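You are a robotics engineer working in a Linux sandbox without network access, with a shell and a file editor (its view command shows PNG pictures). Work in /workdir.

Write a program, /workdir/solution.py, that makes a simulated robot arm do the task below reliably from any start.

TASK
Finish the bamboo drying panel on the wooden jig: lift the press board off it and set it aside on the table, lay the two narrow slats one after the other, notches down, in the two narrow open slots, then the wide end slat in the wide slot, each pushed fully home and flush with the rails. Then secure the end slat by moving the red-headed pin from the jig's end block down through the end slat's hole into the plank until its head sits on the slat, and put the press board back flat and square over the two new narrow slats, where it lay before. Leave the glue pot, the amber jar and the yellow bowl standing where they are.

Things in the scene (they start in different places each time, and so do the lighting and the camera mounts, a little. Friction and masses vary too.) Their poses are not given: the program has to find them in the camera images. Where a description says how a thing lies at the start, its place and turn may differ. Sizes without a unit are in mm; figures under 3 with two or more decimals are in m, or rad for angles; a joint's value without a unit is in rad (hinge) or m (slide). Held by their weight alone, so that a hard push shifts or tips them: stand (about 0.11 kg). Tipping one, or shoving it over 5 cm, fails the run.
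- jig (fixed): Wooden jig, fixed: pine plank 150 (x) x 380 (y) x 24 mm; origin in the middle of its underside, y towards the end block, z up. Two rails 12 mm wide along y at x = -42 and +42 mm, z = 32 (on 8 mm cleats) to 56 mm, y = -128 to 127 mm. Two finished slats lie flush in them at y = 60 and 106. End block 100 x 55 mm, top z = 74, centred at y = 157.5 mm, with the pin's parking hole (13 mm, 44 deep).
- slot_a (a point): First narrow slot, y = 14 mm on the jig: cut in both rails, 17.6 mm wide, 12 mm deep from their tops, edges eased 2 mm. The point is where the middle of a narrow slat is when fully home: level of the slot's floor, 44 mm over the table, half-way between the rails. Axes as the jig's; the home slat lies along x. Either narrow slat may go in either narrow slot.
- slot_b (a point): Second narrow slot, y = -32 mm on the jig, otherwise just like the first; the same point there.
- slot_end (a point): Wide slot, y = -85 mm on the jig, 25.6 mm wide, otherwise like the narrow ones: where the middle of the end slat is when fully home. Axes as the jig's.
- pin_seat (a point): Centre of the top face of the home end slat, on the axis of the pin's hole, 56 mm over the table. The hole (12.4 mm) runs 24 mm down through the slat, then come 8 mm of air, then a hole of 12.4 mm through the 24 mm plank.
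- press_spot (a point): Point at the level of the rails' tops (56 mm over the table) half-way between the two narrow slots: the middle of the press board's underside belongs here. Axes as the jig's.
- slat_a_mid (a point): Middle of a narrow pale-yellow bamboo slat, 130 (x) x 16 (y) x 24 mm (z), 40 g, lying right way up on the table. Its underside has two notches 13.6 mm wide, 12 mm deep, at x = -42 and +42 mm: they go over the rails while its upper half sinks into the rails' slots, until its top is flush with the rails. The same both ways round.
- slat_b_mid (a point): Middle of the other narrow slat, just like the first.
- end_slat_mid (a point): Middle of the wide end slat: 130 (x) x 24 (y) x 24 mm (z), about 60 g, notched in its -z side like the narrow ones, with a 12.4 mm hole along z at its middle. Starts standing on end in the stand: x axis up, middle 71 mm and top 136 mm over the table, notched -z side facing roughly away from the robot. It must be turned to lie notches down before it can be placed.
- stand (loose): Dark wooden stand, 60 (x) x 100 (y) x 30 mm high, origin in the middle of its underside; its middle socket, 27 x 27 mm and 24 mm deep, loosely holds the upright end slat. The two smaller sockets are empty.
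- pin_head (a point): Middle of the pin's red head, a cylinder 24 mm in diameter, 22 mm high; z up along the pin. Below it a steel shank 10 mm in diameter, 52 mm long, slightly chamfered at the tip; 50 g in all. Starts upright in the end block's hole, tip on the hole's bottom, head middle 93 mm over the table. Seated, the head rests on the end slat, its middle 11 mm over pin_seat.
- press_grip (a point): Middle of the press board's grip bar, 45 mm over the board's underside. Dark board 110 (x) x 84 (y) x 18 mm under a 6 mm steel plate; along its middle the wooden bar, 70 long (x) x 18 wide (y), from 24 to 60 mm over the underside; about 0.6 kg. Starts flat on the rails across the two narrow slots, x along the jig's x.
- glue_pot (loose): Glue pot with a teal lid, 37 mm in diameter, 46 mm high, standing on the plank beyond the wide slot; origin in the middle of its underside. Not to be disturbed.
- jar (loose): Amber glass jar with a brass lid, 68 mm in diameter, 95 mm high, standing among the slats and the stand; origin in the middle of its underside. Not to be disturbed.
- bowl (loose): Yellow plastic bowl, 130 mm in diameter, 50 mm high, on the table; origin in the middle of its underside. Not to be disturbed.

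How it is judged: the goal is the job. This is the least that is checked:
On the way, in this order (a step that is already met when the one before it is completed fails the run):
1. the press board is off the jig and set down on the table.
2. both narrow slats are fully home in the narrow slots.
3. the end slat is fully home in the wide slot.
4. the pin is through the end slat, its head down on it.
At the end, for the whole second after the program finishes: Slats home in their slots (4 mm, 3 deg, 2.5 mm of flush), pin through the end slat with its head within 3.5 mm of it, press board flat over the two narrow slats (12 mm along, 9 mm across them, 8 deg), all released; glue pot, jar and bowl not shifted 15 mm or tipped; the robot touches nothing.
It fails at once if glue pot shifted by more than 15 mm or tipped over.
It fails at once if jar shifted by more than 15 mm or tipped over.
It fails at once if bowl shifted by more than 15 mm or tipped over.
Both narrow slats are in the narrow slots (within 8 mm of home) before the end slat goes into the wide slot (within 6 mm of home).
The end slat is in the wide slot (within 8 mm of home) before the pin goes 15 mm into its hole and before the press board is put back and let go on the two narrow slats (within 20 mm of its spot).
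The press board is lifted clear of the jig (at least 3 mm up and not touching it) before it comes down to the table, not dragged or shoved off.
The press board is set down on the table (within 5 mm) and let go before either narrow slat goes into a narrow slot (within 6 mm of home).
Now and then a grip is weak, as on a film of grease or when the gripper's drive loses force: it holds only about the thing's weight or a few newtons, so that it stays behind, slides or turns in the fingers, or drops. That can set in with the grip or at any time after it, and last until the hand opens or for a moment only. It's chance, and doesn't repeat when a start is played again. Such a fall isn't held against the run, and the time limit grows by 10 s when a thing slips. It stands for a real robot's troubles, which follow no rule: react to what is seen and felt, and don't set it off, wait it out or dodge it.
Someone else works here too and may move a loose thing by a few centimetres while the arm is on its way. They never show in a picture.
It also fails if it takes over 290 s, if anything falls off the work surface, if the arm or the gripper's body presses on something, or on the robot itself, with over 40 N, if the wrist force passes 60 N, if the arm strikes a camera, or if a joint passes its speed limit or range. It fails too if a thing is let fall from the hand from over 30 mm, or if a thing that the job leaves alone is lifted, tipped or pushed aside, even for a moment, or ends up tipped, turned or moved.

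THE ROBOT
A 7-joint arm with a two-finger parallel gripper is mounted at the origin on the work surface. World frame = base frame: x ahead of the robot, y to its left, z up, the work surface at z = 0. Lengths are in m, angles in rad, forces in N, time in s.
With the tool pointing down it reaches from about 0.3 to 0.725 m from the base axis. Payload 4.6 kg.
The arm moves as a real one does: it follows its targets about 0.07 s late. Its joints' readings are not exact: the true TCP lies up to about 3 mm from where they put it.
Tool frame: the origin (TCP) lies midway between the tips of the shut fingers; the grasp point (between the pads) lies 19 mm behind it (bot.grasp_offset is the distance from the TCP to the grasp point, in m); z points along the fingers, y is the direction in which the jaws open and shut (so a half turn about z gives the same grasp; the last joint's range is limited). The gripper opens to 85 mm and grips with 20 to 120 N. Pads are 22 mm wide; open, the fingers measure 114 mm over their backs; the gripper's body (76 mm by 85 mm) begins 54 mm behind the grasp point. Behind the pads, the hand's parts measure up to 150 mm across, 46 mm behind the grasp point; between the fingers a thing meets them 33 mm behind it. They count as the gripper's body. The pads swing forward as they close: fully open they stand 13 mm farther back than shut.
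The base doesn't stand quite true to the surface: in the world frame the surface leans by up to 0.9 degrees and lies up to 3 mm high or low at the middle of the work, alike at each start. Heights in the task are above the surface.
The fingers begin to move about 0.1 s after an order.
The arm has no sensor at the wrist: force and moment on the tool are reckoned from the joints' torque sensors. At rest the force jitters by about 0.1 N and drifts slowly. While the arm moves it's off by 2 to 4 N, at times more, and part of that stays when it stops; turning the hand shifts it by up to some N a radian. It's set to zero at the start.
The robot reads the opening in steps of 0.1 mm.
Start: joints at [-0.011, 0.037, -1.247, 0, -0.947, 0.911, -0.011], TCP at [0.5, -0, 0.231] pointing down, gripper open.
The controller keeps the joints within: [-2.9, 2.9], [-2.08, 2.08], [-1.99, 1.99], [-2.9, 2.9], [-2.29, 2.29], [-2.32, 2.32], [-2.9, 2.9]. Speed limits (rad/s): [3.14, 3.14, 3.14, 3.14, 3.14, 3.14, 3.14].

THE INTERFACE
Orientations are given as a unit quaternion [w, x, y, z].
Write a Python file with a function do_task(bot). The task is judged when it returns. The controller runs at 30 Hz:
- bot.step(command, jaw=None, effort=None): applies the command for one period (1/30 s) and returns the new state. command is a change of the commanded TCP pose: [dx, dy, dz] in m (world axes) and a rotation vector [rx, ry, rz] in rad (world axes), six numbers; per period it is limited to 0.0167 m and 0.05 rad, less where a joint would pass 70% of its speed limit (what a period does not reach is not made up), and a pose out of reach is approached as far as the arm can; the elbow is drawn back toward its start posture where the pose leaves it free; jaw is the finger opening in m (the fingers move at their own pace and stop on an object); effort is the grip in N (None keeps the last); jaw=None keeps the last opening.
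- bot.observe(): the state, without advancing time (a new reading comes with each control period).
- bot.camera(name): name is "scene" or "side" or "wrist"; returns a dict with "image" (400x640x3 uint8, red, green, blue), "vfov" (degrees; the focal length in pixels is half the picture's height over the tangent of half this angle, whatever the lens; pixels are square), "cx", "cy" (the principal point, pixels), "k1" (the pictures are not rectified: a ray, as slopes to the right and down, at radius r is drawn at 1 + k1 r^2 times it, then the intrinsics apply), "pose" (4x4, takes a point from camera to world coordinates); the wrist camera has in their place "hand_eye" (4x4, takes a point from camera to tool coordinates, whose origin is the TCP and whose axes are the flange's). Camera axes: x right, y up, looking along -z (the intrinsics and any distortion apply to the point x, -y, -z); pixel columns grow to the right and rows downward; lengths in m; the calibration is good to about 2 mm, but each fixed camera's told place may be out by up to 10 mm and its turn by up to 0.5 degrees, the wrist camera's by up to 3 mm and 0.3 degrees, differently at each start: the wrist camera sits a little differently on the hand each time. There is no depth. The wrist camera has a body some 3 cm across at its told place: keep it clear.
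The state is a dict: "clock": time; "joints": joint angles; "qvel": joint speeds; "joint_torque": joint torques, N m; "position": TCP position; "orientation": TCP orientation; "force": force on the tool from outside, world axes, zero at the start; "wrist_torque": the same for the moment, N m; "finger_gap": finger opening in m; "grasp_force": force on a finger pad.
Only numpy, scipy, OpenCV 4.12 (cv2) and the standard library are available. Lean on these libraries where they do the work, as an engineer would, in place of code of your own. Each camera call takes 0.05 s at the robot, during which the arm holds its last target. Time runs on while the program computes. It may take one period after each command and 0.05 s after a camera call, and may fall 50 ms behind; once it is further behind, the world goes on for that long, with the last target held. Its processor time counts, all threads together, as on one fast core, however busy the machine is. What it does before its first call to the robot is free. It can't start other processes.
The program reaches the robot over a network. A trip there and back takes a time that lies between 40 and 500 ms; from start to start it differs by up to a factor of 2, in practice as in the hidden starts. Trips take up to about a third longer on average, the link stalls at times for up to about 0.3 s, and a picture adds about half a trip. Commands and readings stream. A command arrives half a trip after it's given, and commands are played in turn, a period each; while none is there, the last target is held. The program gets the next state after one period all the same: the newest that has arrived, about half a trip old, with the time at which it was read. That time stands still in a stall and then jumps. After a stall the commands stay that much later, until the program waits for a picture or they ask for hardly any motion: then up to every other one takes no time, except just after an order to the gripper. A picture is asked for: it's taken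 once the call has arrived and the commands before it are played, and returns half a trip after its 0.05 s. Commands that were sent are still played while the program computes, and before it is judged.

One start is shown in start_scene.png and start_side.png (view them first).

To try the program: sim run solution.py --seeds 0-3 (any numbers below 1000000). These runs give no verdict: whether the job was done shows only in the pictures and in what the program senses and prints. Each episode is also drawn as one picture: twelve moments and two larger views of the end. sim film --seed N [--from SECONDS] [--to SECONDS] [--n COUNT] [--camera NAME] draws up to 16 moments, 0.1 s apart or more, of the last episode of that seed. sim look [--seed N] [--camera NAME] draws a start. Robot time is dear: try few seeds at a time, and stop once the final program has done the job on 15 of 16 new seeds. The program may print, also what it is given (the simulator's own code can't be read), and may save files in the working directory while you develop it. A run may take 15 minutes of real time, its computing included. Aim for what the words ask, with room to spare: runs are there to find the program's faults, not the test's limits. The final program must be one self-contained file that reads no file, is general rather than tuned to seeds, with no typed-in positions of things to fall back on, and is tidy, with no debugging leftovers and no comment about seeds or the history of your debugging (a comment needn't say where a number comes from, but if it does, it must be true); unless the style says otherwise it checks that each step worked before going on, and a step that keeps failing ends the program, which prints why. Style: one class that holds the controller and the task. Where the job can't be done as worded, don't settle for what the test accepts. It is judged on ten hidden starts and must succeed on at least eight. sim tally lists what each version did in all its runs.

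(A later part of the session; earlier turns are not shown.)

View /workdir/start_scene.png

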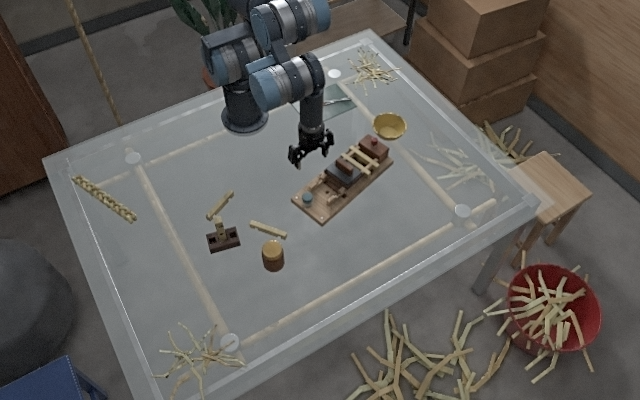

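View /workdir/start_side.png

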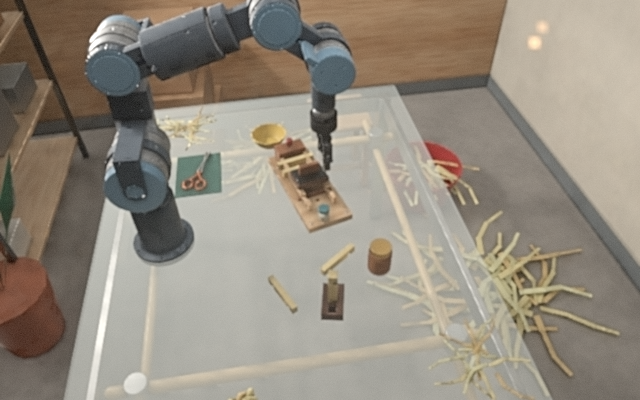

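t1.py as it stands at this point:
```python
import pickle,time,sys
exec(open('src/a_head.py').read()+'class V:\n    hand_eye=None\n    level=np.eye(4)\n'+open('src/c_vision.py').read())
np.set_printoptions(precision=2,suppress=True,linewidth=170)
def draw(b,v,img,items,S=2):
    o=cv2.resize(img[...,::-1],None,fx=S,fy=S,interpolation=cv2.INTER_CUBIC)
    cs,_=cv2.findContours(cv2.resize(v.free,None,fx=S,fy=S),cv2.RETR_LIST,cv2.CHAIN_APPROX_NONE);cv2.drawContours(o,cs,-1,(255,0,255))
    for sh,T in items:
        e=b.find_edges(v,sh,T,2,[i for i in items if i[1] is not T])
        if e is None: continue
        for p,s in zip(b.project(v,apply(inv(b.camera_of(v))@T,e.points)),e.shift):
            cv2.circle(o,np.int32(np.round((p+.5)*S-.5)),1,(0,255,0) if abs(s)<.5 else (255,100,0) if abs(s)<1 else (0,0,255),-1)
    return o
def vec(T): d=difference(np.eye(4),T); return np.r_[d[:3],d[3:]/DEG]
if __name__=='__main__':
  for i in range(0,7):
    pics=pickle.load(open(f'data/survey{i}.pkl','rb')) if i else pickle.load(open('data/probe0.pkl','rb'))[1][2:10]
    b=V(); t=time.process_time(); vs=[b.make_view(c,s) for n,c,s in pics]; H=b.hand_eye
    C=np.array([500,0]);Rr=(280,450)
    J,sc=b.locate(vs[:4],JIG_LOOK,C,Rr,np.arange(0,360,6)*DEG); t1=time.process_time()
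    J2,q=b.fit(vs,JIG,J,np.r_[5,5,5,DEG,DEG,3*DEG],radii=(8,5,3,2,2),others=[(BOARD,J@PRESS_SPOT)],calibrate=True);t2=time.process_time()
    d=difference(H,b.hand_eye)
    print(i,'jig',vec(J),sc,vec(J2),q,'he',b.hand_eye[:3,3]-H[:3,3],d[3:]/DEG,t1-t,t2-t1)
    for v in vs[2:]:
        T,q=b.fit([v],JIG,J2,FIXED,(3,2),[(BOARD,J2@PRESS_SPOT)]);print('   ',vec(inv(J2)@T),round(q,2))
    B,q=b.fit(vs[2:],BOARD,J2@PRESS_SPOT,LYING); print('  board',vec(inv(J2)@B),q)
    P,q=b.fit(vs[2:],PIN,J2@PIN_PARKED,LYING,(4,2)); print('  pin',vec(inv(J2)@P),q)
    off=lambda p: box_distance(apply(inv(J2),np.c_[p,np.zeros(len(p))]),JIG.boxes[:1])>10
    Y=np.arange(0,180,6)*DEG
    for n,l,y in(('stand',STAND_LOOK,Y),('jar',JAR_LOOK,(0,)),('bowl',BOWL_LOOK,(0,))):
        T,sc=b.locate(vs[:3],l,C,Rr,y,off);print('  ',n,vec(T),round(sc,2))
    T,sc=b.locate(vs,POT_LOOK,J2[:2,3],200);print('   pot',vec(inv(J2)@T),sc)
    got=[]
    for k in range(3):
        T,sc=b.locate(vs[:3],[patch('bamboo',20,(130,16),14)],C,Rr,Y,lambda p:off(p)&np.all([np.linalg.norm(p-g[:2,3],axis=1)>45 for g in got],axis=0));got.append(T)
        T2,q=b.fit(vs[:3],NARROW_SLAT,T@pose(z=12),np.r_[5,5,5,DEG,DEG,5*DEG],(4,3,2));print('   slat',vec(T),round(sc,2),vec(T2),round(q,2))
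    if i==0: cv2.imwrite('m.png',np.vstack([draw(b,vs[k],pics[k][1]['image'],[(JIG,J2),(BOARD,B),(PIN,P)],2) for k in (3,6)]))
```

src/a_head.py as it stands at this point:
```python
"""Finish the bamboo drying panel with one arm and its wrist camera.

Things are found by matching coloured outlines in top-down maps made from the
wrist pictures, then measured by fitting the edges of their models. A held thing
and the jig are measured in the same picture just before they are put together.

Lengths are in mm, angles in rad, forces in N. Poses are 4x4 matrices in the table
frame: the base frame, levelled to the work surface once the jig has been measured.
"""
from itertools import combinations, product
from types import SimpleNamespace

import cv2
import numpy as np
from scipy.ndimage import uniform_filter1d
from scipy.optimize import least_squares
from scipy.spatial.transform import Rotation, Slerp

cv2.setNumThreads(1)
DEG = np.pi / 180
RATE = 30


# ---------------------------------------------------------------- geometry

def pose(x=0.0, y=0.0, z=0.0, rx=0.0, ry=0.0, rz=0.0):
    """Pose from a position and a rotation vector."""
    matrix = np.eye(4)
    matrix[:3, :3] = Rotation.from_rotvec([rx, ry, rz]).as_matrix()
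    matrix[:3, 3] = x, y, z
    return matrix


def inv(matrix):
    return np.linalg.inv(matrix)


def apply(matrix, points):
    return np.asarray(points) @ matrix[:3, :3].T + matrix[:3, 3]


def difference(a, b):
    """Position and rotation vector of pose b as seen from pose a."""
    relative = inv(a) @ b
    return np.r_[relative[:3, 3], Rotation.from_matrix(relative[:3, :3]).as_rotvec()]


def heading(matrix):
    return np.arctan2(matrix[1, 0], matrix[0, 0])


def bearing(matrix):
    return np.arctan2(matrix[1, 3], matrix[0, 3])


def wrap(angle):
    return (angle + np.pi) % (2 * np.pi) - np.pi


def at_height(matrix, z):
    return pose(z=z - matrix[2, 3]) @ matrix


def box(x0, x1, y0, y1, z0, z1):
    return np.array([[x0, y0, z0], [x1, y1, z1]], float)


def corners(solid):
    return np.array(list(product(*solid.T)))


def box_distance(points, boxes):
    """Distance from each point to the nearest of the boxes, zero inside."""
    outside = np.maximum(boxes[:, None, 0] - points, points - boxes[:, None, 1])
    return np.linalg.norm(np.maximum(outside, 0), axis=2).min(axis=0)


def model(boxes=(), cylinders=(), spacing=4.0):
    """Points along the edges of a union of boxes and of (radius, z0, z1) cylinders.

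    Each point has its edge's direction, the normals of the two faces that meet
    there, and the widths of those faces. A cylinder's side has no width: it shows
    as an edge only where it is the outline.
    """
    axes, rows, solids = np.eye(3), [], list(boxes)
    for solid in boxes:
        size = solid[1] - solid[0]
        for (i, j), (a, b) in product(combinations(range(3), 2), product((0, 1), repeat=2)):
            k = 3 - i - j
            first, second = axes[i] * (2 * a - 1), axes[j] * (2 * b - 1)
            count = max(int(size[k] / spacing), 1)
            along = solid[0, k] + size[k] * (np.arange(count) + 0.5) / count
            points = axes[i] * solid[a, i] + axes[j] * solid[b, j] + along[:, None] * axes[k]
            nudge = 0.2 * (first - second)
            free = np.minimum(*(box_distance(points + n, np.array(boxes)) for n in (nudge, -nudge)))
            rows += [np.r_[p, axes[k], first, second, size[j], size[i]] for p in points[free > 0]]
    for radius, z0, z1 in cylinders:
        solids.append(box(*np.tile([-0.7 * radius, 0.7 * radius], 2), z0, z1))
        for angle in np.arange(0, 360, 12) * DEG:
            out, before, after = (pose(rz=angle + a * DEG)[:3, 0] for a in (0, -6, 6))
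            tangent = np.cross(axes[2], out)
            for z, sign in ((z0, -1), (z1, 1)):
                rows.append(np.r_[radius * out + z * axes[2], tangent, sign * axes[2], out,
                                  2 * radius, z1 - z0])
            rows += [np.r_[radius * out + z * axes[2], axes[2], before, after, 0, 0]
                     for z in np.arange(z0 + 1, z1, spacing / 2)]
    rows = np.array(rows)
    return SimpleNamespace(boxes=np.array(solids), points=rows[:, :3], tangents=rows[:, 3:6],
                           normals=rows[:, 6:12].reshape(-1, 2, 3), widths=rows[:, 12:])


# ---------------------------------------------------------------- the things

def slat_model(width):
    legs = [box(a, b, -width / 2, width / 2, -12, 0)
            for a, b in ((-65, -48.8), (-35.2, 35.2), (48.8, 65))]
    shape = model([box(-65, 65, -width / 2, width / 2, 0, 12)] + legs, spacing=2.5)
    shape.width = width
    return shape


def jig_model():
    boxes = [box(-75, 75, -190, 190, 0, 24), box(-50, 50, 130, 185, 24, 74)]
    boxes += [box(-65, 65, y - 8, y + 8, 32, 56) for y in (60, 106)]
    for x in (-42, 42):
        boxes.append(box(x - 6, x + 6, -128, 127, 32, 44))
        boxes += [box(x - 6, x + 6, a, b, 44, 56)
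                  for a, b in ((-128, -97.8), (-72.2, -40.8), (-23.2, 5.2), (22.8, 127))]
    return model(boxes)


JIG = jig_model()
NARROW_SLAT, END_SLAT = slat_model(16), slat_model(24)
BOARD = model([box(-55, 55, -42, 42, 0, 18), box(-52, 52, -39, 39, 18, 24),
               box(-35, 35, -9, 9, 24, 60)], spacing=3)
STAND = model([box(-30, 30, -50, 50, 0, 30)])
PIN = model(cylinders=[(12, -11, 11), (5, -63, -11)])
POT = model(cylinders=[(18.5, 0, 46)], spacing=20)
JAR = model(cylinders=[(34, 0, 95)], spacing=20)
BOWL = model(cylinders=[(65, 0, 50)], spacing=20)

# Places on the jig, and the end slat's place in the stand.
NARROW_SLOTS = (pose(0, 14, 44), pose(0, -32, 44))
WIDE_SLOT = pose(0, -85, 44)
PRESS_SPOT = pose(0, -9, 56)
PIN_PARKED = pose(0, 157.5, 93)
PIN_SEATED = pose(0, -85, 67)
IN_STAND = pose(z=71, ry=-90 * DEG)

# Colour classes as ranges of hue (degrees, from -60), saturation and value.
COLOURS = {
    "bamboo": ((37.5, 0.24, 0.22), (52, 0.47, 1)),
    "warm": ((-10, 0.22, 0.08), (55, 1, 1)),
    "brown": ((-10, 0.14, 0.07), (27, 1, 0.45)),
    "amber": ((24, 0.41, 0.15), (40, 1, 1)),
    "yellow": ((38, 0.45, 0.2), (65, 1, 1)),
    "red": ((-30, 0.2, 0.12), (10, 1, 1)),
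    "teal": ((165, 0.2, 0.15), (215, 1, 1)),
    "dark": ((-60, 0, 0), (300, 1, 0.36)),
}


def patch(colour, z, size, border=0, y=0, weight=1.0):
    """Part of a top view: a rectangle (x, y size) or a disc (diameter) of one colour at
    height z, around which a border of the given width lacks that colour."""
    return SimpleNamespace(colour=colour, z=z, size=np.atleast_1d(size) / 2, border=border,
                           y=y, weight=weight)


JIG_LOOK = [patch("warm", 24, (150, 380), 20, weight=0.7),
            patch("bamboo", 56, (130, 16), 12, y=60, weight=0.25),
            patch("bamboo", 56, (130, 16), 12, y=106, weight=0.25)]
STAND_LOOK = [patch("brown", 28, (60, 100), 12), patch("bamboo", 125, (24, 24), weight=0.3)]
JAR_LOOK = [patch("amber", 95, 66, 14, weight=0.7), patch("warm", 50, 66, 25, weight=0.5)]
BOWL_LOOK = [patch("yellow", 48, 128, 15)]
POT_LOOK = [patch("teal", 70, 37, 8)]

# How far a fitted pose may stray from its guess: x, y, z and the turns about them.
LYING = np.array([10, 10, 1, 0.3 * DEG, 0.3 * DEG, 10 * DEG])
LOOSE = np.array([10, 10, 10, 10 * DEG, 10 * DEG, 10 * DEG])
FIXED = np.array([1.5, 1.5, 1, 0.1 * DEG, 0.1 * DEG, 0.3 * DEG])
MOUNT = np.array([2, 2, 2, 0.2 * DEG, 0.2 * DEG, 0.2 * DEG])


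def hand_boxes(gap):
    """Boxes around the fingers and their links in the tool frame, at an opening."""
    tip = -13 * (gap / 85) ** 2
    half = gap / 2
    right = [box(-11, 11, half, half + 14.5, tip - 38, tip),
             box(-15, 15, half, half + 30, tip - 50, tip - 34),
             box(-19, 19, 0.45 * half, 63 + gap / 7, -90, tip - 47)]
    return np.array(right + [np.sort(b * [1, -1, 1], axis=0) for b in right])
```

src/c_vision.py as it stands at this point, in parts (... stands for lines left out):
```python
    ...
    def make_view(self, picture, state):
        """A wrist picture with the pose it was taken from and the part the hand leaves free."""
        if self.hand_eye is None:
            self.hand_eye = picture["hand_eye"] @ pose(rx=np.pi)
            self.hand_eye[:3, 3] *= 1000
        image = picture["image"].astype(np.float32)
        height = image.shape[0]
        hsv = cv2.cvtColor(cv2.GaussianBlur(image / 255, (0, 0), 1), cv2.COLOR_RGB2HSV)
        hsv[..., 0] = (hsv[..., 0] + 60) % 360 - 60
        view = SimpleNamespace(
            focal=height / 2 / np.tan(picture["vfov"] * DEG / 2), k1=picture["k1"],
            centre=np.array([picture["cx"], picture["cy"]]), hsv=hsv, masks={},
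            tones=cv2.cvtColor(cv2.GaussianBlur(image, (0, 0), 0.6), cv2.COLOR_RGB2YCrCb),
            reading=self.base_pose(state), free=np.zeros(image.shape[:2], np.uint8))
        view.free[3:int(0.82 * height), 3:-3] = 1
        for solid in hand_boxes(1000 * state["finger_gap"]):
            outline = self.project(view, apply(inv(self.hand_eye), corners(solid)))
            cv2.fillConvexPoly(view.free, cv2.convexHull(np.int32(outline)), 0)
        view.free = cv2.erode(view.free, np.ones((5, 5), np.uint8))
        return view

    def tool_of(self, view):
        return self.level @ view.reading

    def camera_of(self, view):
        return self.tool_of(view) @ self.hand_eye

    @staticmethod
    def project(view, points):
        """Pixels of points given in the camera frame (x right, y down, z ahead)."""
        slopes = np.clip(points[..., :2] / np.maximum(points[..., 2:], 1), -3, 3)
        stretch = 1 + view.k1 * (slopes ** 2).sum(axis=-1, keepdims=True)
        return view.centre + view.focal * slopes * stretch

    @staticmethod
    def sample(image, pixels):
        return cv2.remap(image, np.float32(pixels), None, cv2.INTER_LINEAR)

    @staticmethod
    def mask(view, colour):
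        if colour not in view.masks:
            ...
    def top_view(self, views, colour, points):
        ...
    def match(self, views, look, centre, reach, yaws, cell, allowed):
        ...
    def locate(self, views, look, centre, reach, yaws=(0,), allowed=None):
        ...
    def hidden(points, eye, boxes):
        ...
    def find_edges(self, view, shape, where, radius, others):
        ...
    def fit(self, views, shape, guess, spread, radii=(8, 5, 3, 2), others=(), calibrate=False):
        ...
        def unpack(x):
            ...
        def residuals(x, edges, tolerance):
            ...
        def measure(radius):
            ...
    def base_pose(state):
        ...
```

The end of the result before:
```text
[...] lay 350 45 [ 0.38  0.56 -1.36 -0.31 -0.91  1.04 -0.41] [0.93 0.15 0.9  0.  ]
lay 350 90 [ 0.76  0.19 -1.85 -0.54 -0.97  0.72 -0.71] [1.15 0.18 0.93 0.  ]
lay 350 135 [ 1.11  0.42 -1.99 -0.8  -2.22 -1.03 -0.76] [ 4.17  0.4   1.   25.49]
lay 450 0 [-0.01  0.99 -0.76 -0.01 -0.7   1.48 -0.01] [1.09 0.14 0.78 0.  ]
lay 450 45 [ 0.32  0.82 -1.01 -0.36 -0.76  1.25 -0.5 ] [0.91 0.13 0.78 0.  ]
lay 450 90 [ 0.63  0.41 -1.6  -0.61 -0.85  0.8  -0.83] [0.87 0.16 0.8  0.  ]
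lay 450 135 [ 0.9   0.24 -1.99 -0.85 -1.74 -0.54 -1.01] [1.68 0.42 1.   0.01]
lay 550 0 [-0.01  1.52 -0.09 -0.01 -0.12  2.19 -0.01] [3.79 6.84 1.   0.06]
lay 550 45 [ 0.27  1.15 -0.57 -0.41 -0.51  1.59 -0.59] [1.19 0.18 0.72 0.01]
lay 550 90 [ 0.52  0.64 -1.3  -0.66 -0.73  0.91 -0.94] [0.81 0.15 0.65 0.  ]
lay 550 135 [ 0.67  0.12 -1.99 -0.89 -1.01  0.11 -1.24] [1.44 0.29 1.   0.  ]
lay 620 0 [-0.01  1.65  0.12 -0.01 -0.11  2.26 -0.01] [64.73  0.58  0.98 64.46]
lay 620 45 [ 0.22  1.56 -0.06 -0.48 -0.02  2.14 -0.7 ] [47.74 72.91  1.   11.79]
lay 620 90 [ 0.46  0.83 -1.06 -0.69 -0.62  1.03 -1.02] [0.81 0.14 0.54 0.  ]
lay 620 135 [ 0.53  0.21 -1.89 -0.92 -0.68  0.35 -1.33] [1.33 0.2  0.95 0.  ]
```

```bash
cd /workdir; python3 - <<'E'
s=open('src/a_head.py').read()
s=s.replace("box(-52, 52, -39, 39, 18, 24)","box(-50, 50, -37, 37, 18, 24)")
s=s.replace("""    rows = np.array(rows)
    return SimpleNamespace(boxes=np.array(solids), points=rows[:, :3], tangents=rows[:, 3:6],
                           normals=rows[:, 6:12].reshape(-1, 2, 3), widths=rows[:, 12:])
""","""    rows = np.array(rows)
    tops = [[x, y, high[2]] for low, high in solids
            for x in np.arange(low[0], high[0], 18) for y in np.arange(low[1], high[1], 18)]
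    return SimpleNamespace(boxes=np.array(solids), points=rows[:, :3], tangents=rows[:, 3:6],
                           normals=rows[:, 6:12].reshape(-1, 2, 3), widths=rows[:, 12:],
                           cloud=np.r_[rows[::4, :3], tops])
""")
s=s.replace("""    shape.width = width
""","""    shape.width = width
    shape.look = [patch("bamboo", 20, (130, width), 14)]
""")
s=s.replace("PIN = model(cylinders=[(12, -11, 11), (5, -63, -11)])","PIN = model(cylinders=[(11.7, -10.5, 10.5), (5, -62.5, -11)])\nBOARD.width, PIN.width = 18, 24")
i=s.index("def patch(");j=s.index("JIG_LOOK")
p=s[i:j]; s=s[:i].rstrip()+"\n\n"+s[j:]
s=s.replace("def slat_model",p+"def slat_model")
s=s.replace("POT_LOOK = [patch(\"teal\", 70, 37, 8)]","""POT_LOOK = [patch("teal", 70, 37, 8)]
BOARD_LOOK = [patch("warm", 58, (70, 18), 12, weight=0.6), patch("dark", 20, (110, 84), 12, weight=0.6)]
HALF_TURN = np.arange(0, 180, 6) * DEG""")
s=s.replace("MOUNT =","HELD = np.array([5, 1, 1.5, 0.2 * DEG, 1 * DEG, 0.5 * DEG])\nMOUNT =")
s+='''DOWN = pose(rx=np.pi)
HAND_BODY = np.array([box(-38, 38, -43, 43, -330, -73), box(35, 85, -30, 10, -175, -123),
                      box(-70, 70, -80, 80, -440, -300)])
SHOULDER = np.array([0, 0, 295])
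WRIST = np.array([0, 0, -368])
TRAVEL_HEIGHT = 165
WORK_CENTRE, WORK_REACH = np.array([520, -20]), (260, 500)


'''
open('src/a_head.py','w').write(s)
s=open('src/c_vision.py').read()
s=s.replace('picture["cy"]]),','picture["cy"]]) - 0.5,')
open('src/c_vision.py','w').write(s)
E
cat > src/b_ctrl.py <<'E'
class PanelBuilder:
    """The arm's controller, its eyes, and the steps of the job."""

    def __init__(self, bot):
        self.bot = bot
        self.state = bot.observe()
        self.level = np.eye(4)
        self.command = self.base_pose(self.state)
        self.hand_eye = None
        self.opening = 85.0
        self.things = {}
        self.held = None
        self.in_hand = None

    def say(self, text):
        print(f"{self.state['clock']:6.1f} s  {text}")

    # ------------------------------------------------------------ arm and gripper

    @staticmethod
    def base_pose(state):
        turn = Rotation.from_quat(state["orientation"], scalar_first=True)
        return pose(*1000 * np.asarray(state["position"]), *turn.as_rotvec())

    @property
    def tool(self):
        return self.level @ self.command

    @property
    def gap(self):
        return 1000 * self.state["finger_gap"]

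    def send(self, target):
        target = inv(self.level) @ target
        turn = Rotation.from_matrix(target[:3, :3] @ self.command[:3, :3].T).as_rotvec()
        self.state = self.bot.step(np.r_[(target - self.command)[:3, 3] / 1000, turn])
        self.command = target

    def hold(self, periods):
        """Stand still, and return the mean force on the tool."""
        forces = []
        for _ in range(periods):
            self.state = self.bot.step(np.zeros(6))
            forces.append(self.state["force"])
        return np.mean(forces, axis=0)

    def move(self, *goals, speed=250.0, guard=None):
        """Move through the poses with rounded corners.

        Stops early and returns False if the force against the motion rises by `guard`
        or if the held thing leaves the fingers.
        """
        poses = np.array([self.tool, *goals])
        turns = Rotation.from_matrix(poses[:, :3, :3])
        lengths = np.linalg.norm(np.diff(poses[:, :3, 3], axis=0), axis=1)
        spans = np.maximum(lengths / speed, (turns[1:] * turns[:-1].inv()).magnitude() / 1.0)
        times = np.r_[0, np.cumsum(spans + 1e-3)]
        ramp = 2 if speed < 40 else 3 if speed < 120 else 6
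        ticks = np.clip(np.arange(-2 * ramp, times[-1] * RATE + 2 * ramp + 1) / RATE, 0, times[-1])
        path = np.column_stack([np.interp(ticks, times, c) for c in (*poses[:, :3, 3].T, times)])
        for _ in range(2):
            path = uniform_filter1d(path, ramp, axis=0, mode="nearest")
        path = path[np.r_[False, np.diff(path[:, 3]) > 1e-9]]
        turn = Slerp(times, turns)(np.clip(path[:, 3], 0, times[-1])).as_rotvec()

        against = poses[0, :3, 3] - poses[-1, :3, 3]
        against /= max(np.linalg.norm(against), 1e-6)
        rest, recent = (self.hold(3) if guard else 0), []
        for place, rotation in zip(path[:, :3], turn):
            self.send(pose(*place, *rotation))
            recent = recent[-1:] + [self.state["force"] - rest]
            if guard and min(max(f @ against, 0.6 * np.linalg.norm(f)) for f in recent) > guard:
                self.back_off(against)
                return False
            if self.held and self.gap < self.held.shape.width - 6:
                return False
        return True

    def back_off(self, direction):
        """Take back the motion that was still on its way when contact was felt."""
        excess = (self.base_pose(self.state) - self.command)[:3, 3] @ direction
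        for _ in range(3):
            self.send(pose(*direction * max(excess, 0) / 3) @ self.tool)

    def shift(self, z, **options):
        return self.move(pose(z=z) @ self.tool, **options)

    def set_jaws(self, opening, effort=None, wait=True):
        """Open or close the fingers, and wait until they have arrived or met something."""
        self.opening, start = opening, self.gap
        self.state = self.bot.step(np.zeros(6), jaw=opening / 1000, effort=effort)
        gaps = []
        while wait and len(gaps) < 50:
            self.hold(1)
            gaps.append((self.state["clock"], self.gap))
            lately = [gap for clock, gap in gaps if clock > self.state["clock"] - 0.15]
            stopped = len(lately) > 2 and np.ptp(lately) < 0.25 and abs(self.gap - start) > 1
            if stopped or abs(self.gap - opening) < 1:
                break

    def look(self):
        """Let the arm come to rest and take a wrist picture."""
        for _ in range(4):
            self.hold(5)
            picture = self.bot.camera("wrist")
            self.state = self.bot.observe()
            if np.abs(self.state["qvel"]).max() < 0.012:
                break
        self.command = self.base_pose(self.state)
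        return self.make_view(picture, self.state)

    def look_from(self, tool):
        """Go to a viewpoint with the hand empty, passing over everything, and look."""
        height = max(TRAVEL_HEIGHT, min(tool[2, 3], self.tool[2, 3]))
        if np.linalg.norm((tool - self.tool)[:2, 3]) < 30 and abs(difference(tool, self.tool)[5]) < 0.2:
            self.move(tool)
        else:
            self.move(at_height(self.tool, max(height, self.tool[2, 3])),
                      at_height(tool, max(height, tool[2, 3])), tool, speed=330)
        return self.look()

E
python3 - <<'E'
s=open('/workdir/src/c_vision.py').read()
s=s[:s.index("    @staticmethod\n    def base_pose")]
open('/workdir/src/c_vision.py','w').write(s)
E
cat > src/d_plan.py <<'E'
    # ------------------------------------------------------------ keeping clear

    def add(self, name, shape, where):
        self.things[name] = SimpleNamespace(name=name, shape=shape, pose=where)
        return self.things[name]

    def others(self, *excluded):
        return [(t.shape, t.pose) for t in self.things.values() if all(t is not e for e in excluded)]

    def obstacles(self, *excluded):
        return np.concatenate([apply(where, shape.cloud) for shape, where in self.others(*excluded)])

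    def clearance(self, tool, points, opening, loaded=False):
        """Distance from the hand, and the thing in it, to the nearest of the points."""
        local = apply(inv(tool), points)
        local = local[np.hypot(local[:, 0], local[:, 1]) < 160]
        room = box_distance(local, np.r_[hand_boxes(opening), HAND_BODY]).min(initial=50)
        if loaded:
            room = box_distance(apply(inv(self.in_hand), local), self.held.shape.boxes).min(initial=room)
        return room

    @staticmethod
    def stretch(tool):
        """Distance from the shoulder to the wrist, which tells how folded the arm must be."""
        return np.linalg.norm(apply(tool, WRIST) - SHOULDER)

    @staticmethod
    def facing_out(where):
        """Of the two ways round of a symmetric thing, the one whose x points away from the robot."""
        return where @ pose(rz=np.pi * (abs(wrap(heading(where) - bearing(where))) > np.pi / 2))

    def carry(self, goal):
        """Take the held thing to above a tool pose: low, and around what must not be disturbed."""
        start, points = self.tool, self.obstacles(self.held)
        turn = Slerp([0, 1], Rotation.from_matrix([start[:3, :3], goal[:3, :3]]))
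        line = (goal - start)[:3, 3]
        sideways = np.cross([0, 0, 1], line) / max(np.hypot(*line[:2]), 1)
        shares = np.linspace(0, 1, 17)
        delicate = [self.things[name] for name in ("pot", "jar", "bowl")]

        def route(bulge):
            return [pose(*start[:3, 3] + u * line + bulge * np.sin(np.pi * u) * sideways,
                         *turn(u).as_rotvec()) for u in shares]

        def cost(bulge):
            tools = route(bulge)
            load = np.concatenate([apply(t @ self.in_hand, self.held.shape.cloud[::5]) for t in tools])
            over = sum(np.maximum(0, t.shape.points[:, 0].max() + 25
                                  - np.linalg.norm(load[:, :2] - t.pose[:2, 3], axis=1)).max()
                       for t in delicate)
            stretches = np.array([self.stretch(at_height(t, 120)) for t in tools])
            radii = np.array([np.hypot(*t[:2, 3]) for t in tools])
            strain = max(0, stretches.max() - 770, 320 - stretches.min(), 320 - radii.min())
            return over + 0.1 * abs(bulge) + 5 * strain

        tools = route(min(np.linspace(-0.45, 0.45, 11) * np.hypot(*line[:2]), key=cost))
        for height in np.arange(max(start[2, 3], goal[2, 3]), 260, 8):
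            if all(self.clearance(at_height(t, height), points, self.gap, True) > 11 for t in tools):
                break
        rise = [at_height(start, start[2, 3] + u * (height - start[2, 3])) for u in (0.5, 1)]
        return self.move(*rise, *[at_height(t, height) for t in tools[1:]], speed=200)

    def free_spot(self, rest, yaws, near, crowd=()):
        """Tool pose that leaves the held thing in pose `rest` on free table near a point."""
        points = self.obstacles(self.held)
        spots = np.mgrid[300:690:15, -430:431:15].reshape(2, -1).T
        spots = spots[np.abs(np.hypot(*spots.T) - 520) < 180]
        room = cKDTree(points[:, :2]).query(spots)[0]
        costs = np.linalg.norm(spots - near, axis=1)
        for thing in crowd:
            costs += 3 * np.maximum(0, 200 - np.linalg.norm(spots - thing.pose[:2, 3], axis=1))
        order = [i for i in np.argsort(costs) if room[i] > 65]
        for margin, index, yaw in product((30, 18, 8), order, yaws):
            where = pose(*spots[index], rz=yaw) @ rest
            tool = where @ inv(self.in_hand)
            if (390 < self.stretch(tool) < 740 and abs(wrap(heading(tool) - bearing(tool))) < 95 * DEG
                    and self.clearance(tool, points, self.gap + 25, True) > margin):
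                return tool
        raise RuntimeError(f"there is no free place on the table for the {self.held.name}")

E
sed -i 's/^from scipy.spatial.transform/from scipy.spatial import cKDTree\nfrom scipy.spatial.transform/' src/a_head.py
cat > src/e_task.py <<'E'
    # ------------------------------------------------------------ finding things

    @property
    def jig(self):
        return self.things["jig"].pose

    def away_from(self, things, distance):
        """Test for places that keep a distance from the things."""
        def allowed(places):
            free = np.ones(len(places), bool)
            for thing in things:
                outline = apply(thing.pose, thing.shape.cloud)[:, :2]
                free &= cKDTree(outline).query(places, distance_upper_bound=distance)[0] > distance
            return free
        return allowed

    def survey(self):
        """Find everything, level the frame to the table and calibrate the wrist camera."""
        views = [self.look_from(pose(x, y, 370) @ DOWN)
                 for x, y in ((450, -230), (580, -270), (580, -20), (490, 190))]
        rough, score = self.locate(views, JIG_LOOK, WORK_CENTRE, WORK_REACH, np.r_[HALF_TURN, HALF_TURN + np.pi])
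        if score < 0.4:
            return "the jig is not to be seen"
        middle = self.facing_out(rough)
        close = [self.look_from(middle @ pose(-35 * np.cos(turn), -35 * np.sin(turn), z, rz=turn) @ DOWN)
                 for turn, z in ((80 * DEG, 230), (-70 * DEG, 200), (0, TRAVEL_HEIGHT))]
        found, agreement = self.fit(views + close, JIG, rough, LOOSE, (8, 5, 3, 2, 2),
                                    [(BOARD, rough @ PRESS_SPOT)], calibrate=True)
        if agreement < 0.6:
            return "the jig's edges do not fit its model"
        flat = pose(*found[:2, 3], rz=heading(found))
        self.level = flat @ inv(found) @ self.level
        jig = self.add("jig", JIG, flat)
        self.add("press board", BOARD, flat @ PRESS_SPOT)
        self.add("pin", PIN, flat @ PIN_PARKED)
        self.add("pot", POT, self.locate(views + close, POT_LOOK, flat[:2, 3], 220)[0] @ pose(z=24))

        taken = [jig]
        for name, shape, look, yaws in (
                ("bowl", BOWL, BOWL_LOOK, (0,)), ("jar", JAR, JAR_LOOK, (0,)),
                ("stand", STAND, STAND_LOOK, HALF_TURN),
                ("first slat", NARROW_SLAT, NARROW_SLAT.look, HALF_TURN),
                ("second slat", NARROW_SLAT, NARROW_SLAT.look, HALF_TURN)):
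            where, score = self.locate(views, look, WORK_CENTRE, WORK_REACH, yaws, self.away_from(taken, 20))
            self.say(f"{name} {where[:2, 3]} {heading(where) / DEG:.0f} {score:.2f}") #DBG
            if score < 0.35:
                return f"the {name} is not to be seen"
            taken.append(self.add(name, shape, self.facing_out(where) @ pose(z=12 * (shape is NARROW_SLAT))))
        self.add("end slat", END_SLAT, self.things["stand"].pose @ IN_STAND)
        self.say(f"jig {flat[:2, 3]} {heading(flat) / DEG:.0f} {agreement:.2f} level {vec(self.level)} eye {self.hand_eye[:3, 3]} pot {(inv(flat) @ self.things['pot'].pose)[:3, 3]}") #DBG

    def measure(self, views, thing, spread, radii=(8, 5, 3, 2)):
        """Refine a thing's pose, and tell whether it is really there."""
        found, agreement = self.fit(views, thing.shape, thing.pose, spread, radii, self.others(thing))
        self.say(f"  measure {thing.name} {agreement:.2f} moved {vec(inv(thing.pose) @ found)} z {found[2, 3]:.1f}") #DBG
        if agreement > 0.55:
            thing.pose = found
        return agreement > 0.55

    def view_of(self, thing):
        """Picture of a thing from above."""
        where = self.facing_out(pose(*thing.pose[:2, 3], rz=heading(thing.pose)))
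        return self.look_from(where @ pose(-20, 0, TRAVEL_HEIGHT) @ DOWN)

    def find_on_table(self, thing, look, height):
        view = self.view_of(thing)
        rest = [t for t in self.things.values() if t is not thing]
        where, score = self.locate([view], look, thing.pose[:2, 3], 80, HALF_TURN, self.away_from(rest, 12))
        self.say(f"  found {thing.name} {score:.2f} {(where - thing.pose)[:2, 3]}") #DBG
        if score < 0.4:
            return False
        thing.pose = self.facing_out(where) @ pose(z=height)
        return self.measure([view], thing, LYING)

    def measure_held(self, view):
        """Refine the held thing's pose in the hand, and tell whether it is still there."""
        tool = self.tool_of(view)
        found, agreement = self.fit([view], self.held.shape, tool @ self.in_hand, HELD, (6, 3, 2))
        self.say(f"  held {self.held.name} {agreement:.2f} moved {vec(inv(tool @ self.in_hand) @ found)} at {vec(inv(tool) @ found)[:3]} gap {self.gap:.1f} {self.state['grasp_force']:.0f}") #DBG
        if agreement > 0.5:
            self.in_hand = inv(tool) @ found
            self.held.pose = found
        return agreement > 0.5 and abs(self.gap - self.held.shape.width) < 3

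    # ------------------------------------------------------------ handling things

    def grasp(self, thing, grip, opening, effort, standoff, spread):
        """Close the fingers on a thing, the tool at pose `grip` in the thing's frame."""
        self.set_jaws(opening, effort, wait=False)
        above = thing.pose @ grip @ pose(z=-standoff)
        self.move(at_height(above, self.tool[2, 3]), above, speed=200)
        if not self.measure([self.look()], thing, spread):
            return False
        goal = thing.pose @ grip
        self.move(goal @ pose(z=-standoff), speed=60)
        if not self.move(goal, speed=45, guard=10):
            return False
        self.set_jaws(0, effort)
        if abs(self.gap - thing.shape.width) > 3:
            self.release(opening)
            return False
        self.held, self.in_hand = thing, inv(grip)
        return self.measure_held(self.look())

    def release(self, opening=None):
        if self.held:
            self.held.pose = self.tool @ self.in_hand
        self.held = None
        self.set_jaws(opening or self.gap + 14)

    def set_down(self, goal):
        """Lower the held thing until it rests, about where the tool pose says."""
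        self.move(pose(z=4) @ goal, speed=100)
        self.move(pose(z=-3) @ goal, speed=7, guard=7)

    def align(self, place, lift):
        """Bring the held thing to `lift` above its place on the jig, seeing both in one picture."""
        for _ in range(4):
            view = self.look()
            if not self.measure_held(view):
                return False
            self.measure([view], self.things["jig"], FIXED, (5, 3, 2))
            goal = self.jig @ pose(z=lift) @ place @ inv(self.in_hand)
            error = difference(self.tool, goal)
            self.move(goal, speed=60)
            if np.abs(error[:2]).max() < 1.5 and abs(error[2]) < 4:
                return True
        return False

    def place_on_jig(self, place):
        """A place on the jig, turned the way round that suits the wrist."""
        return inv(self.jig) @ self.facing_out(self.jig @ place)

    # ------------------------------------------------------------ the job

    def lift_board(self):
        board = self.things["press board"]
        board.pose = self.facing_out(board.pose)
        if not self.grasp(board, pose(z=32) @ DOWN, 55, 70, 40, LYING):
            return False
        return self.shift(14, speed=60) and self.measure_held(self.look())

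    def clear_board(self):
        board = self.things["press board"]
        if not self.measure([self.view_of(board)], board, LYING, (12, 8, 5, 3, 2)) or not self.lift_board():
            return "could not lift it"
        crowd = [self.things[name] for name in ("first slat", "second slat", "stand")]
        goal = self.free_spot(np.eye(4), [heading(board.pose)], board.pose[:2, 3], crowd)
        if not self.carry(goal):
            return "it slipped on the way"
        self.set_down(goal)
        self.release(55)
        self.shift(60)
        if not self.measure([self.look()], board, LYING):
            return "it does not lie on the table"

    def lay_slat(self, slat, slot):
        if not self.find_on_table(slat, slat.shape.look, 12):
            return "it is not to be seen"
        points, opening = self.obstacles(slat), slat.shape.width + 24
        grips = [pose(x, 0, -5, rz=turn) @ DOWN for turn in (0, np.pi) for x in (0, -8, 8, -16, 16)]
        grips = [g for g in grips if abs(wrap(heading(slat.pose @ g) - bearing(slat.pose))) < 140 * DEG]
        grip = max(grips, key=lambda g: min(self.clearance(slat.pose @ g, points, opening), 12))
        self.say(f"  clearance {self.clearance(slat.pose @ grip, points, opening):.0f} {vec(grip)}") #DBG
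        if grip[0, 0] < 0:
            slat.pose, grip = slat.pose @ pose(rz=np.pi), pose(rz=np.pi) @ grip
        if not self.grasp(slat, grip, opening, 30, 32, LYING):
            return "could not grasp it"
        if not (self.shift(12, speed=60) and self.measure_held(self.look())):
            return "it stayed behind"
        slot = self.place_on_jig(slot)
        hover = self.jig @ pose(z=32) @ slot @ inv(self.in_hand)
        if not (self.carry(hover) and self.move(hover, speed=100) and self.align(slot, 29)):
            return "it slipped on the way"
        start = self.tool[2, 3]
        self.shift(-32, speed=14, guard=9)
        view = self.look()
        self.say(f"  pushed {start - self.tool[2, 3]:.1f} {self.state['force']}") #DBG
        self.measure_held(view)
        self.release()
        self.shift(60, speed=150)
        view = self.look()
        self.measure([view], self.things["jig"], FIXED, (5, 3, 2))
        seen = self.measure([view], slat, LOOSE / 4, (5, 3, 2))
        error = difference(self.jig @ slot, slat.pose)
        self.say(f"  home {vec(inv(self.jig @ slot) @ slat.pose)}") #DBG
        if not seen or np.abs(error[:3]).max() > 2:
            return "it is not home"

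    def turn_end_slat(self):
        slat, stand = self.things["end slat"], self.things["stand"]
        view = self.look_from(stand.pose @ pose(-70, 0, 215) @ DOWN)
        where, score = self.locate([view], STAND_LOOK, stand.pose[:2, 3], 70, HALF_TURN)
        self.say(f"  stand {score:.2f} {(where - stand.pose)[:2, 3]}") #DBG
        stand.pose = self.facing_out(where)
        slat.pose = stand.pose @ IN_STAND
        self.measure([view], stand, LYING)
        slat.pose = stand.pose @ IN_STAND
        upright = np.array([1, 4, 4, 4 * DEG, 2 * DEG, 2 * DEG])
        if not self.measure([view], slat, upright):
            return "it is not in the stand"
        grips = [pose(25) @ inv(pose(ry=-90 * DEG)) @ pose(ry=-tilt * DEG) @ DOWN for tilt in (45, 40, 35)]
        grip = next((g for g in grips if self.stretch(slat.pose @ g) > 310), grips[-1])
        if not self.grasp(slat, grip, 55, 50, 55, upright):
            return "could not grasp it"
        if not (self.move(pose(*36 * slat.pose[:3, 0]) @ self.tool, speed=50, guard=12)
                and self.measure_held(self.look())):
            return "it stayed behind"
        yaws = bearing(stand.pose) + np.array([0, 30, -30, 60, -60]) * DEG
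        goal = self.free_spot(pose(z=12), yaws, 0.7 * stand.pose[:2, 3] + [0, 50])
        self.say(f"  lay at {vec(goal)}") #DBG
        if not (self.carry(goal) and self.measure_held(self.look())):
            return "it slipped on the way"
        self.set_down(goal)
        self.release(50)
        away = pose(z=40) @ self.tool
        self.move(away, pose(*away[:2, 3], TRAVEL_HEIGHT, rz=heading(away)) @ DOWN if False else at_height(away, 130), speed=200)

    def set_pin(self):
        pin, slat = self.things["pin"], self.things["end slat"]
        pin.pose = self.jig @ self.place_on_jig(PIN_PARKED)
        view = self.view_of(pin)
        upright = np.array([2, 2, 0.5, 1 * DEG, 1 * DEG, 1e-6])
        if not self.measure([view], pin, upright, (4, 3, 2)):
            return "it is not in the end block"
        if not self.grasp(pin, pose(z=-7) @ DOWN, 50, 30, 35, upright):
            return "could not grasp it"
        if not (self.shift(56, speed=60, guard=12) and self.measure_held(self.look())):
            return "it stayed behind"
        seat = self.place_on_jig(PIN_SEATED)
        hover = self.jig @ pose(z=60) @ seat @ inv(self.in_hand)
        if not (self.carry(hover) and self.move(hover, speed=100) and self.align(seat, 56)):
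            return "it slipped on the way"
        start = self.tool[2, 3]
        self.shift(-59, speed=14, guard=9)
        view = self.look()
        self.say(f"  pushed {start - self.tool[2, 3]:.1f} {self.state['force']}") #DBG
        self.release()
        self.shift(50, speed=150)
        view = self.look()
        self.measure([view], self.things["jig"], FIXED, (5, 3, 2))
        self.measure([view], pin, np.array([1, 1, 3, 1 * DEG, 1 * DEG, 1e-6]), (5, 3, 2))
        self.say(f"  home {vec(inv(self.jig @ seat) @ pin.pose)}") #DBG

    def return_board(self):
        board = self.things["press board"]
        if not self.find_on_table(board, BOARD_LOOK, 0) or not self.lift_board():
            return "could not lift it"
        spot = self.place_on_jig(PRESS_SPOT)
        hover = self.jig @ pose(z=12) @ spot @ inv(self.in_hand)
        if not (self.carry(hover) and self.move(hover, speed=100) and self.align(spot, 12)):
            return "it slipped on the way"
        self.set_down(pose(z=-12) @ self.tool)
        self.release(55)
        self.shift(80)
        self.measure([self.look()], board, LYING)
        self.say(f"  home {vec(inv(self.jig @ spot) @ board.pose)}") #DBG

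    def attempt(self, title, step, *arguments):
        """Try a step until it works. A step returns nothing, or what went wrong."""
        for _ in range(2):
            trouble = step(*arguments)
            self.say(f"{title}: {trouble or 'done'}")
            if not trouble:
                return
            if self.held:
                break
        raise RuntimeError(f"{title} keeps failing: {trouble}")

    def run(self):
        self.attempt("survey", self.survey)
        self.attempt("set the press board aside", self.clear_board)
        for name, slot in zip(("first slat", "second slat"), NARROW_SLOTS):
            self.attempt(f"lay the {name}", self.lay_slat, self.things[name], slot)
        self.attempt("turn the end slat", self.turn_end_slat)
        self.attempt("lay the end slat", self.lay_slat, self.things["end slat"], WIDE_SLOT)
        self.attempt("set the pin", self.set_pin)
        self.attempt("put the press board back", self.return_board)


def do_task(bot):
    builder = PanelBuilder(bot)
    try:
        builder.run()
    except RuntimeError as reason:
        builder.say(f"stopped: {reason}")
E
cat > src/z_dev.py <<'E'

import pickle, os, traceback, time
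np.set_printoptions(precision=1, suppress=True, linewidth=170)
def vec(T):
    d = difference(np.eye(4), T); return np.r_[d[:3], d[3:] / DEG]
_look, _say = PanelBuilder.look, PanelBuilder.say
class Rec:
    def __init__(s, bot): s.bot, s.log, s.pics, s.text = bot, [], [], []
    def observe(s): return s.bot.observe()
    def step(s, c, **k):
        r = s.bot.step(c, **k); s.log.append((r, s.b.command, k)); return r
    def camera(s, n):
        c = s.bot.camera(n); b = s.b
        s.pics.append(dict(c=c, s=s.bot.observe(), level=b.level, he=b.hand_eye, things={k: t.pose for k, t in b.things.items()}, held=b.held and b.held.name, in_hand=b.in_hand)); return c
def do_task(bot):
    r = Rec(bot); b = r.b = PanelBuilder(r)
    b.say = lambda t: print(f"{b.state['clock']:5.1f} #{len(r.pics)-1} {t}")
    try: b.run()
    except Exception: print(traceback.format_exc()[-900:])
    name = f"data/run_{int(b.jig[0,3]) if 'jig' in b.things else 0}_{int(b.state['clock']*10)}.pkl"
    print(name, 'cpu', round(time.process_time(), 1))
    pickle.dump((r.log, r.pics), open(name, 'wb'))
E
cat > build.sh <<'E'
cat src/a_head.py src/b_ctrl.py src/c_vision.py src/d_plan.py src/e_task.py > /tmp/all.py
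grep -v '#DBG' /tmp/all.py > solution.py
cat /tmp/all.py src/z_dev.py > dev.py
E
sh build.sh; python3 dev.py && time sim run dev.py --seeds 0
```

```text
seed 0: stopped at 37.71 s: the force at the wrist passed 60 N (37.71 s, 1.22 s of it while the program computed)
  peaks (forces smoothed over 0.04 s; joint_speed as a share of its limit): {'wrist_N': 60.17, 'joint_speed': 0.4}
  printed:
     13.9 #6 bowl [356. 414.] 0 0.45
     13.9 #6 jar [ 418. -388.] 0 0.77
     13.9 #6 stand [ 522. -292.] 151 0.75
     13.9 #6 first slat [ 518. -138.] 117 0.85
     13.9 #6 second slat [ 366. -274.] 153 0.77
     13.9 #6 jig [486.8 181.5] -17 0.90 level [ 0.   0.1 -6.2  0.7 -0.6 -0. ] eye [  68.9  -12.9 -142.3] pot [ -50.  -167.4   24. ]
     13.9 #6 survey: done
     15.4 #7   measure press board 0.90 moved [ 2.9  3.2 -0.6 -0.  -0.2  1.4] z 55.4
     16.6 #8   measure press board 0.79 moved [-0.6  0.2  0.2 -0.2  0.1 -0. ] z 55.5
     19.0 #9   held press board 0.78 moved [ 0.1  0.9 -0.3 -0.1 -0.4  0.2] at [ 0.1 -0.9 32.3] gap 17.0 68
     19.9 #10   held press board 0.80 moved [ 0.1 -0.1 -0.1 -0.1 -0.1 -0.1] at [ 0.2 -0.8 32.4] gap 16.9 68
     24.9 #11   measure press board 0.83 moved [ 1.2  0.2  1.2 -0.4 -0.1 -0. ] z -1.8
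     24.9 #11 set the press board aside: done
     26.9 #12   found first slat 0.88 [-2.  2.]
     26.9 #12   measure first slat 1.00 moved [ 0.1  0.3 -0.7 -0.  -0.   0.2] z 11.3
     26.9 #12   clearance 50 [  0.   0.  -5. 180.   0.   0.]
     28.8 #13   measure first slat 0.91 moved [ 1.3  0.9 -0.5 -0.   0.  -0.1] z 10.8
     30.9 #14   held first slat 0.91 moved [-0.2  0.6  0.9  0.   0.5  0. ] at [-0.2 -0.6 -5.9] gap 15.3 30
     31.8 #15   held first slat 0.93 moved [ 0.1  0.2  0.6 -0.   0.  -0.1] at [-0.1 -0.8 -6.6] gap 15.3 29
     34.9 #16   held first slat 0.71 moved [-0.3  0.1  0.5 -0.   0.4  0.1] at [-0.4 -0.9 -7.1] gap 15.3 29
     34.9 #16   measure jig 0.97 moved [ 0.2  0.4  0.5 -0.   0.1  0. ] z 0.5
seed 0 drawn, picture: /workdir/pics/film_8_0.png
1 run

real	0m51.485s
user	0m0.027s
sys	0m0.009s
```

View /workdir/pics/film_8_0.png

```bash
cd /workdir; ls data; sim film --seed 0 --from 34.5 --to 37.7 --n 9 --camera wrist
```

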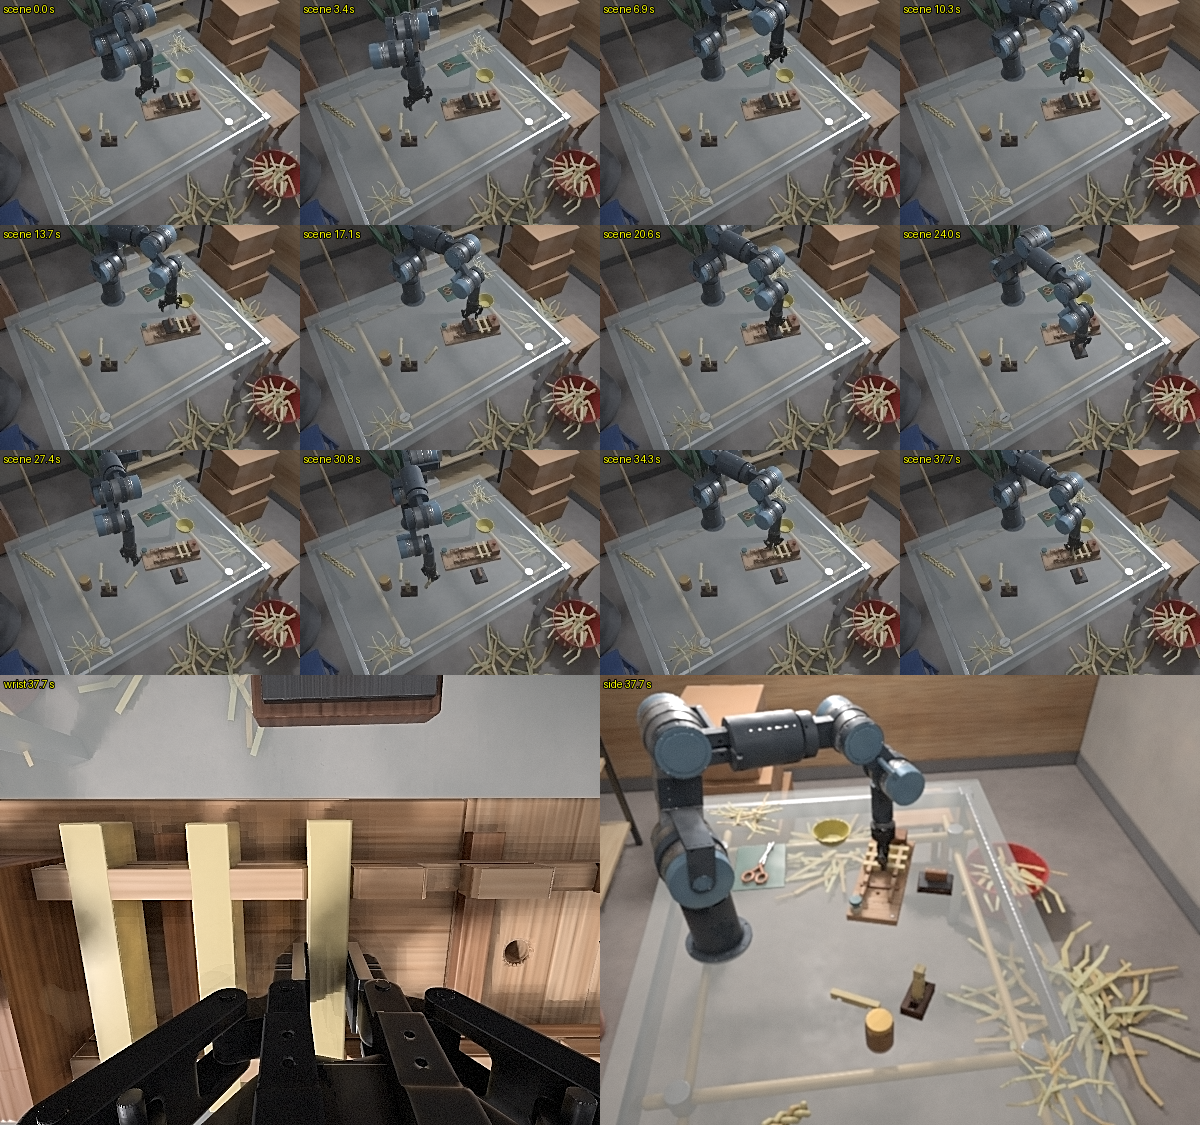

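```text
probe0.pkl
survey1.pkl
survey2.pkl
survey3.pkl
survey4.pkl
survey5.pkl
survey6.pkl
picture: /workdir/pics/part_0_0.png
```

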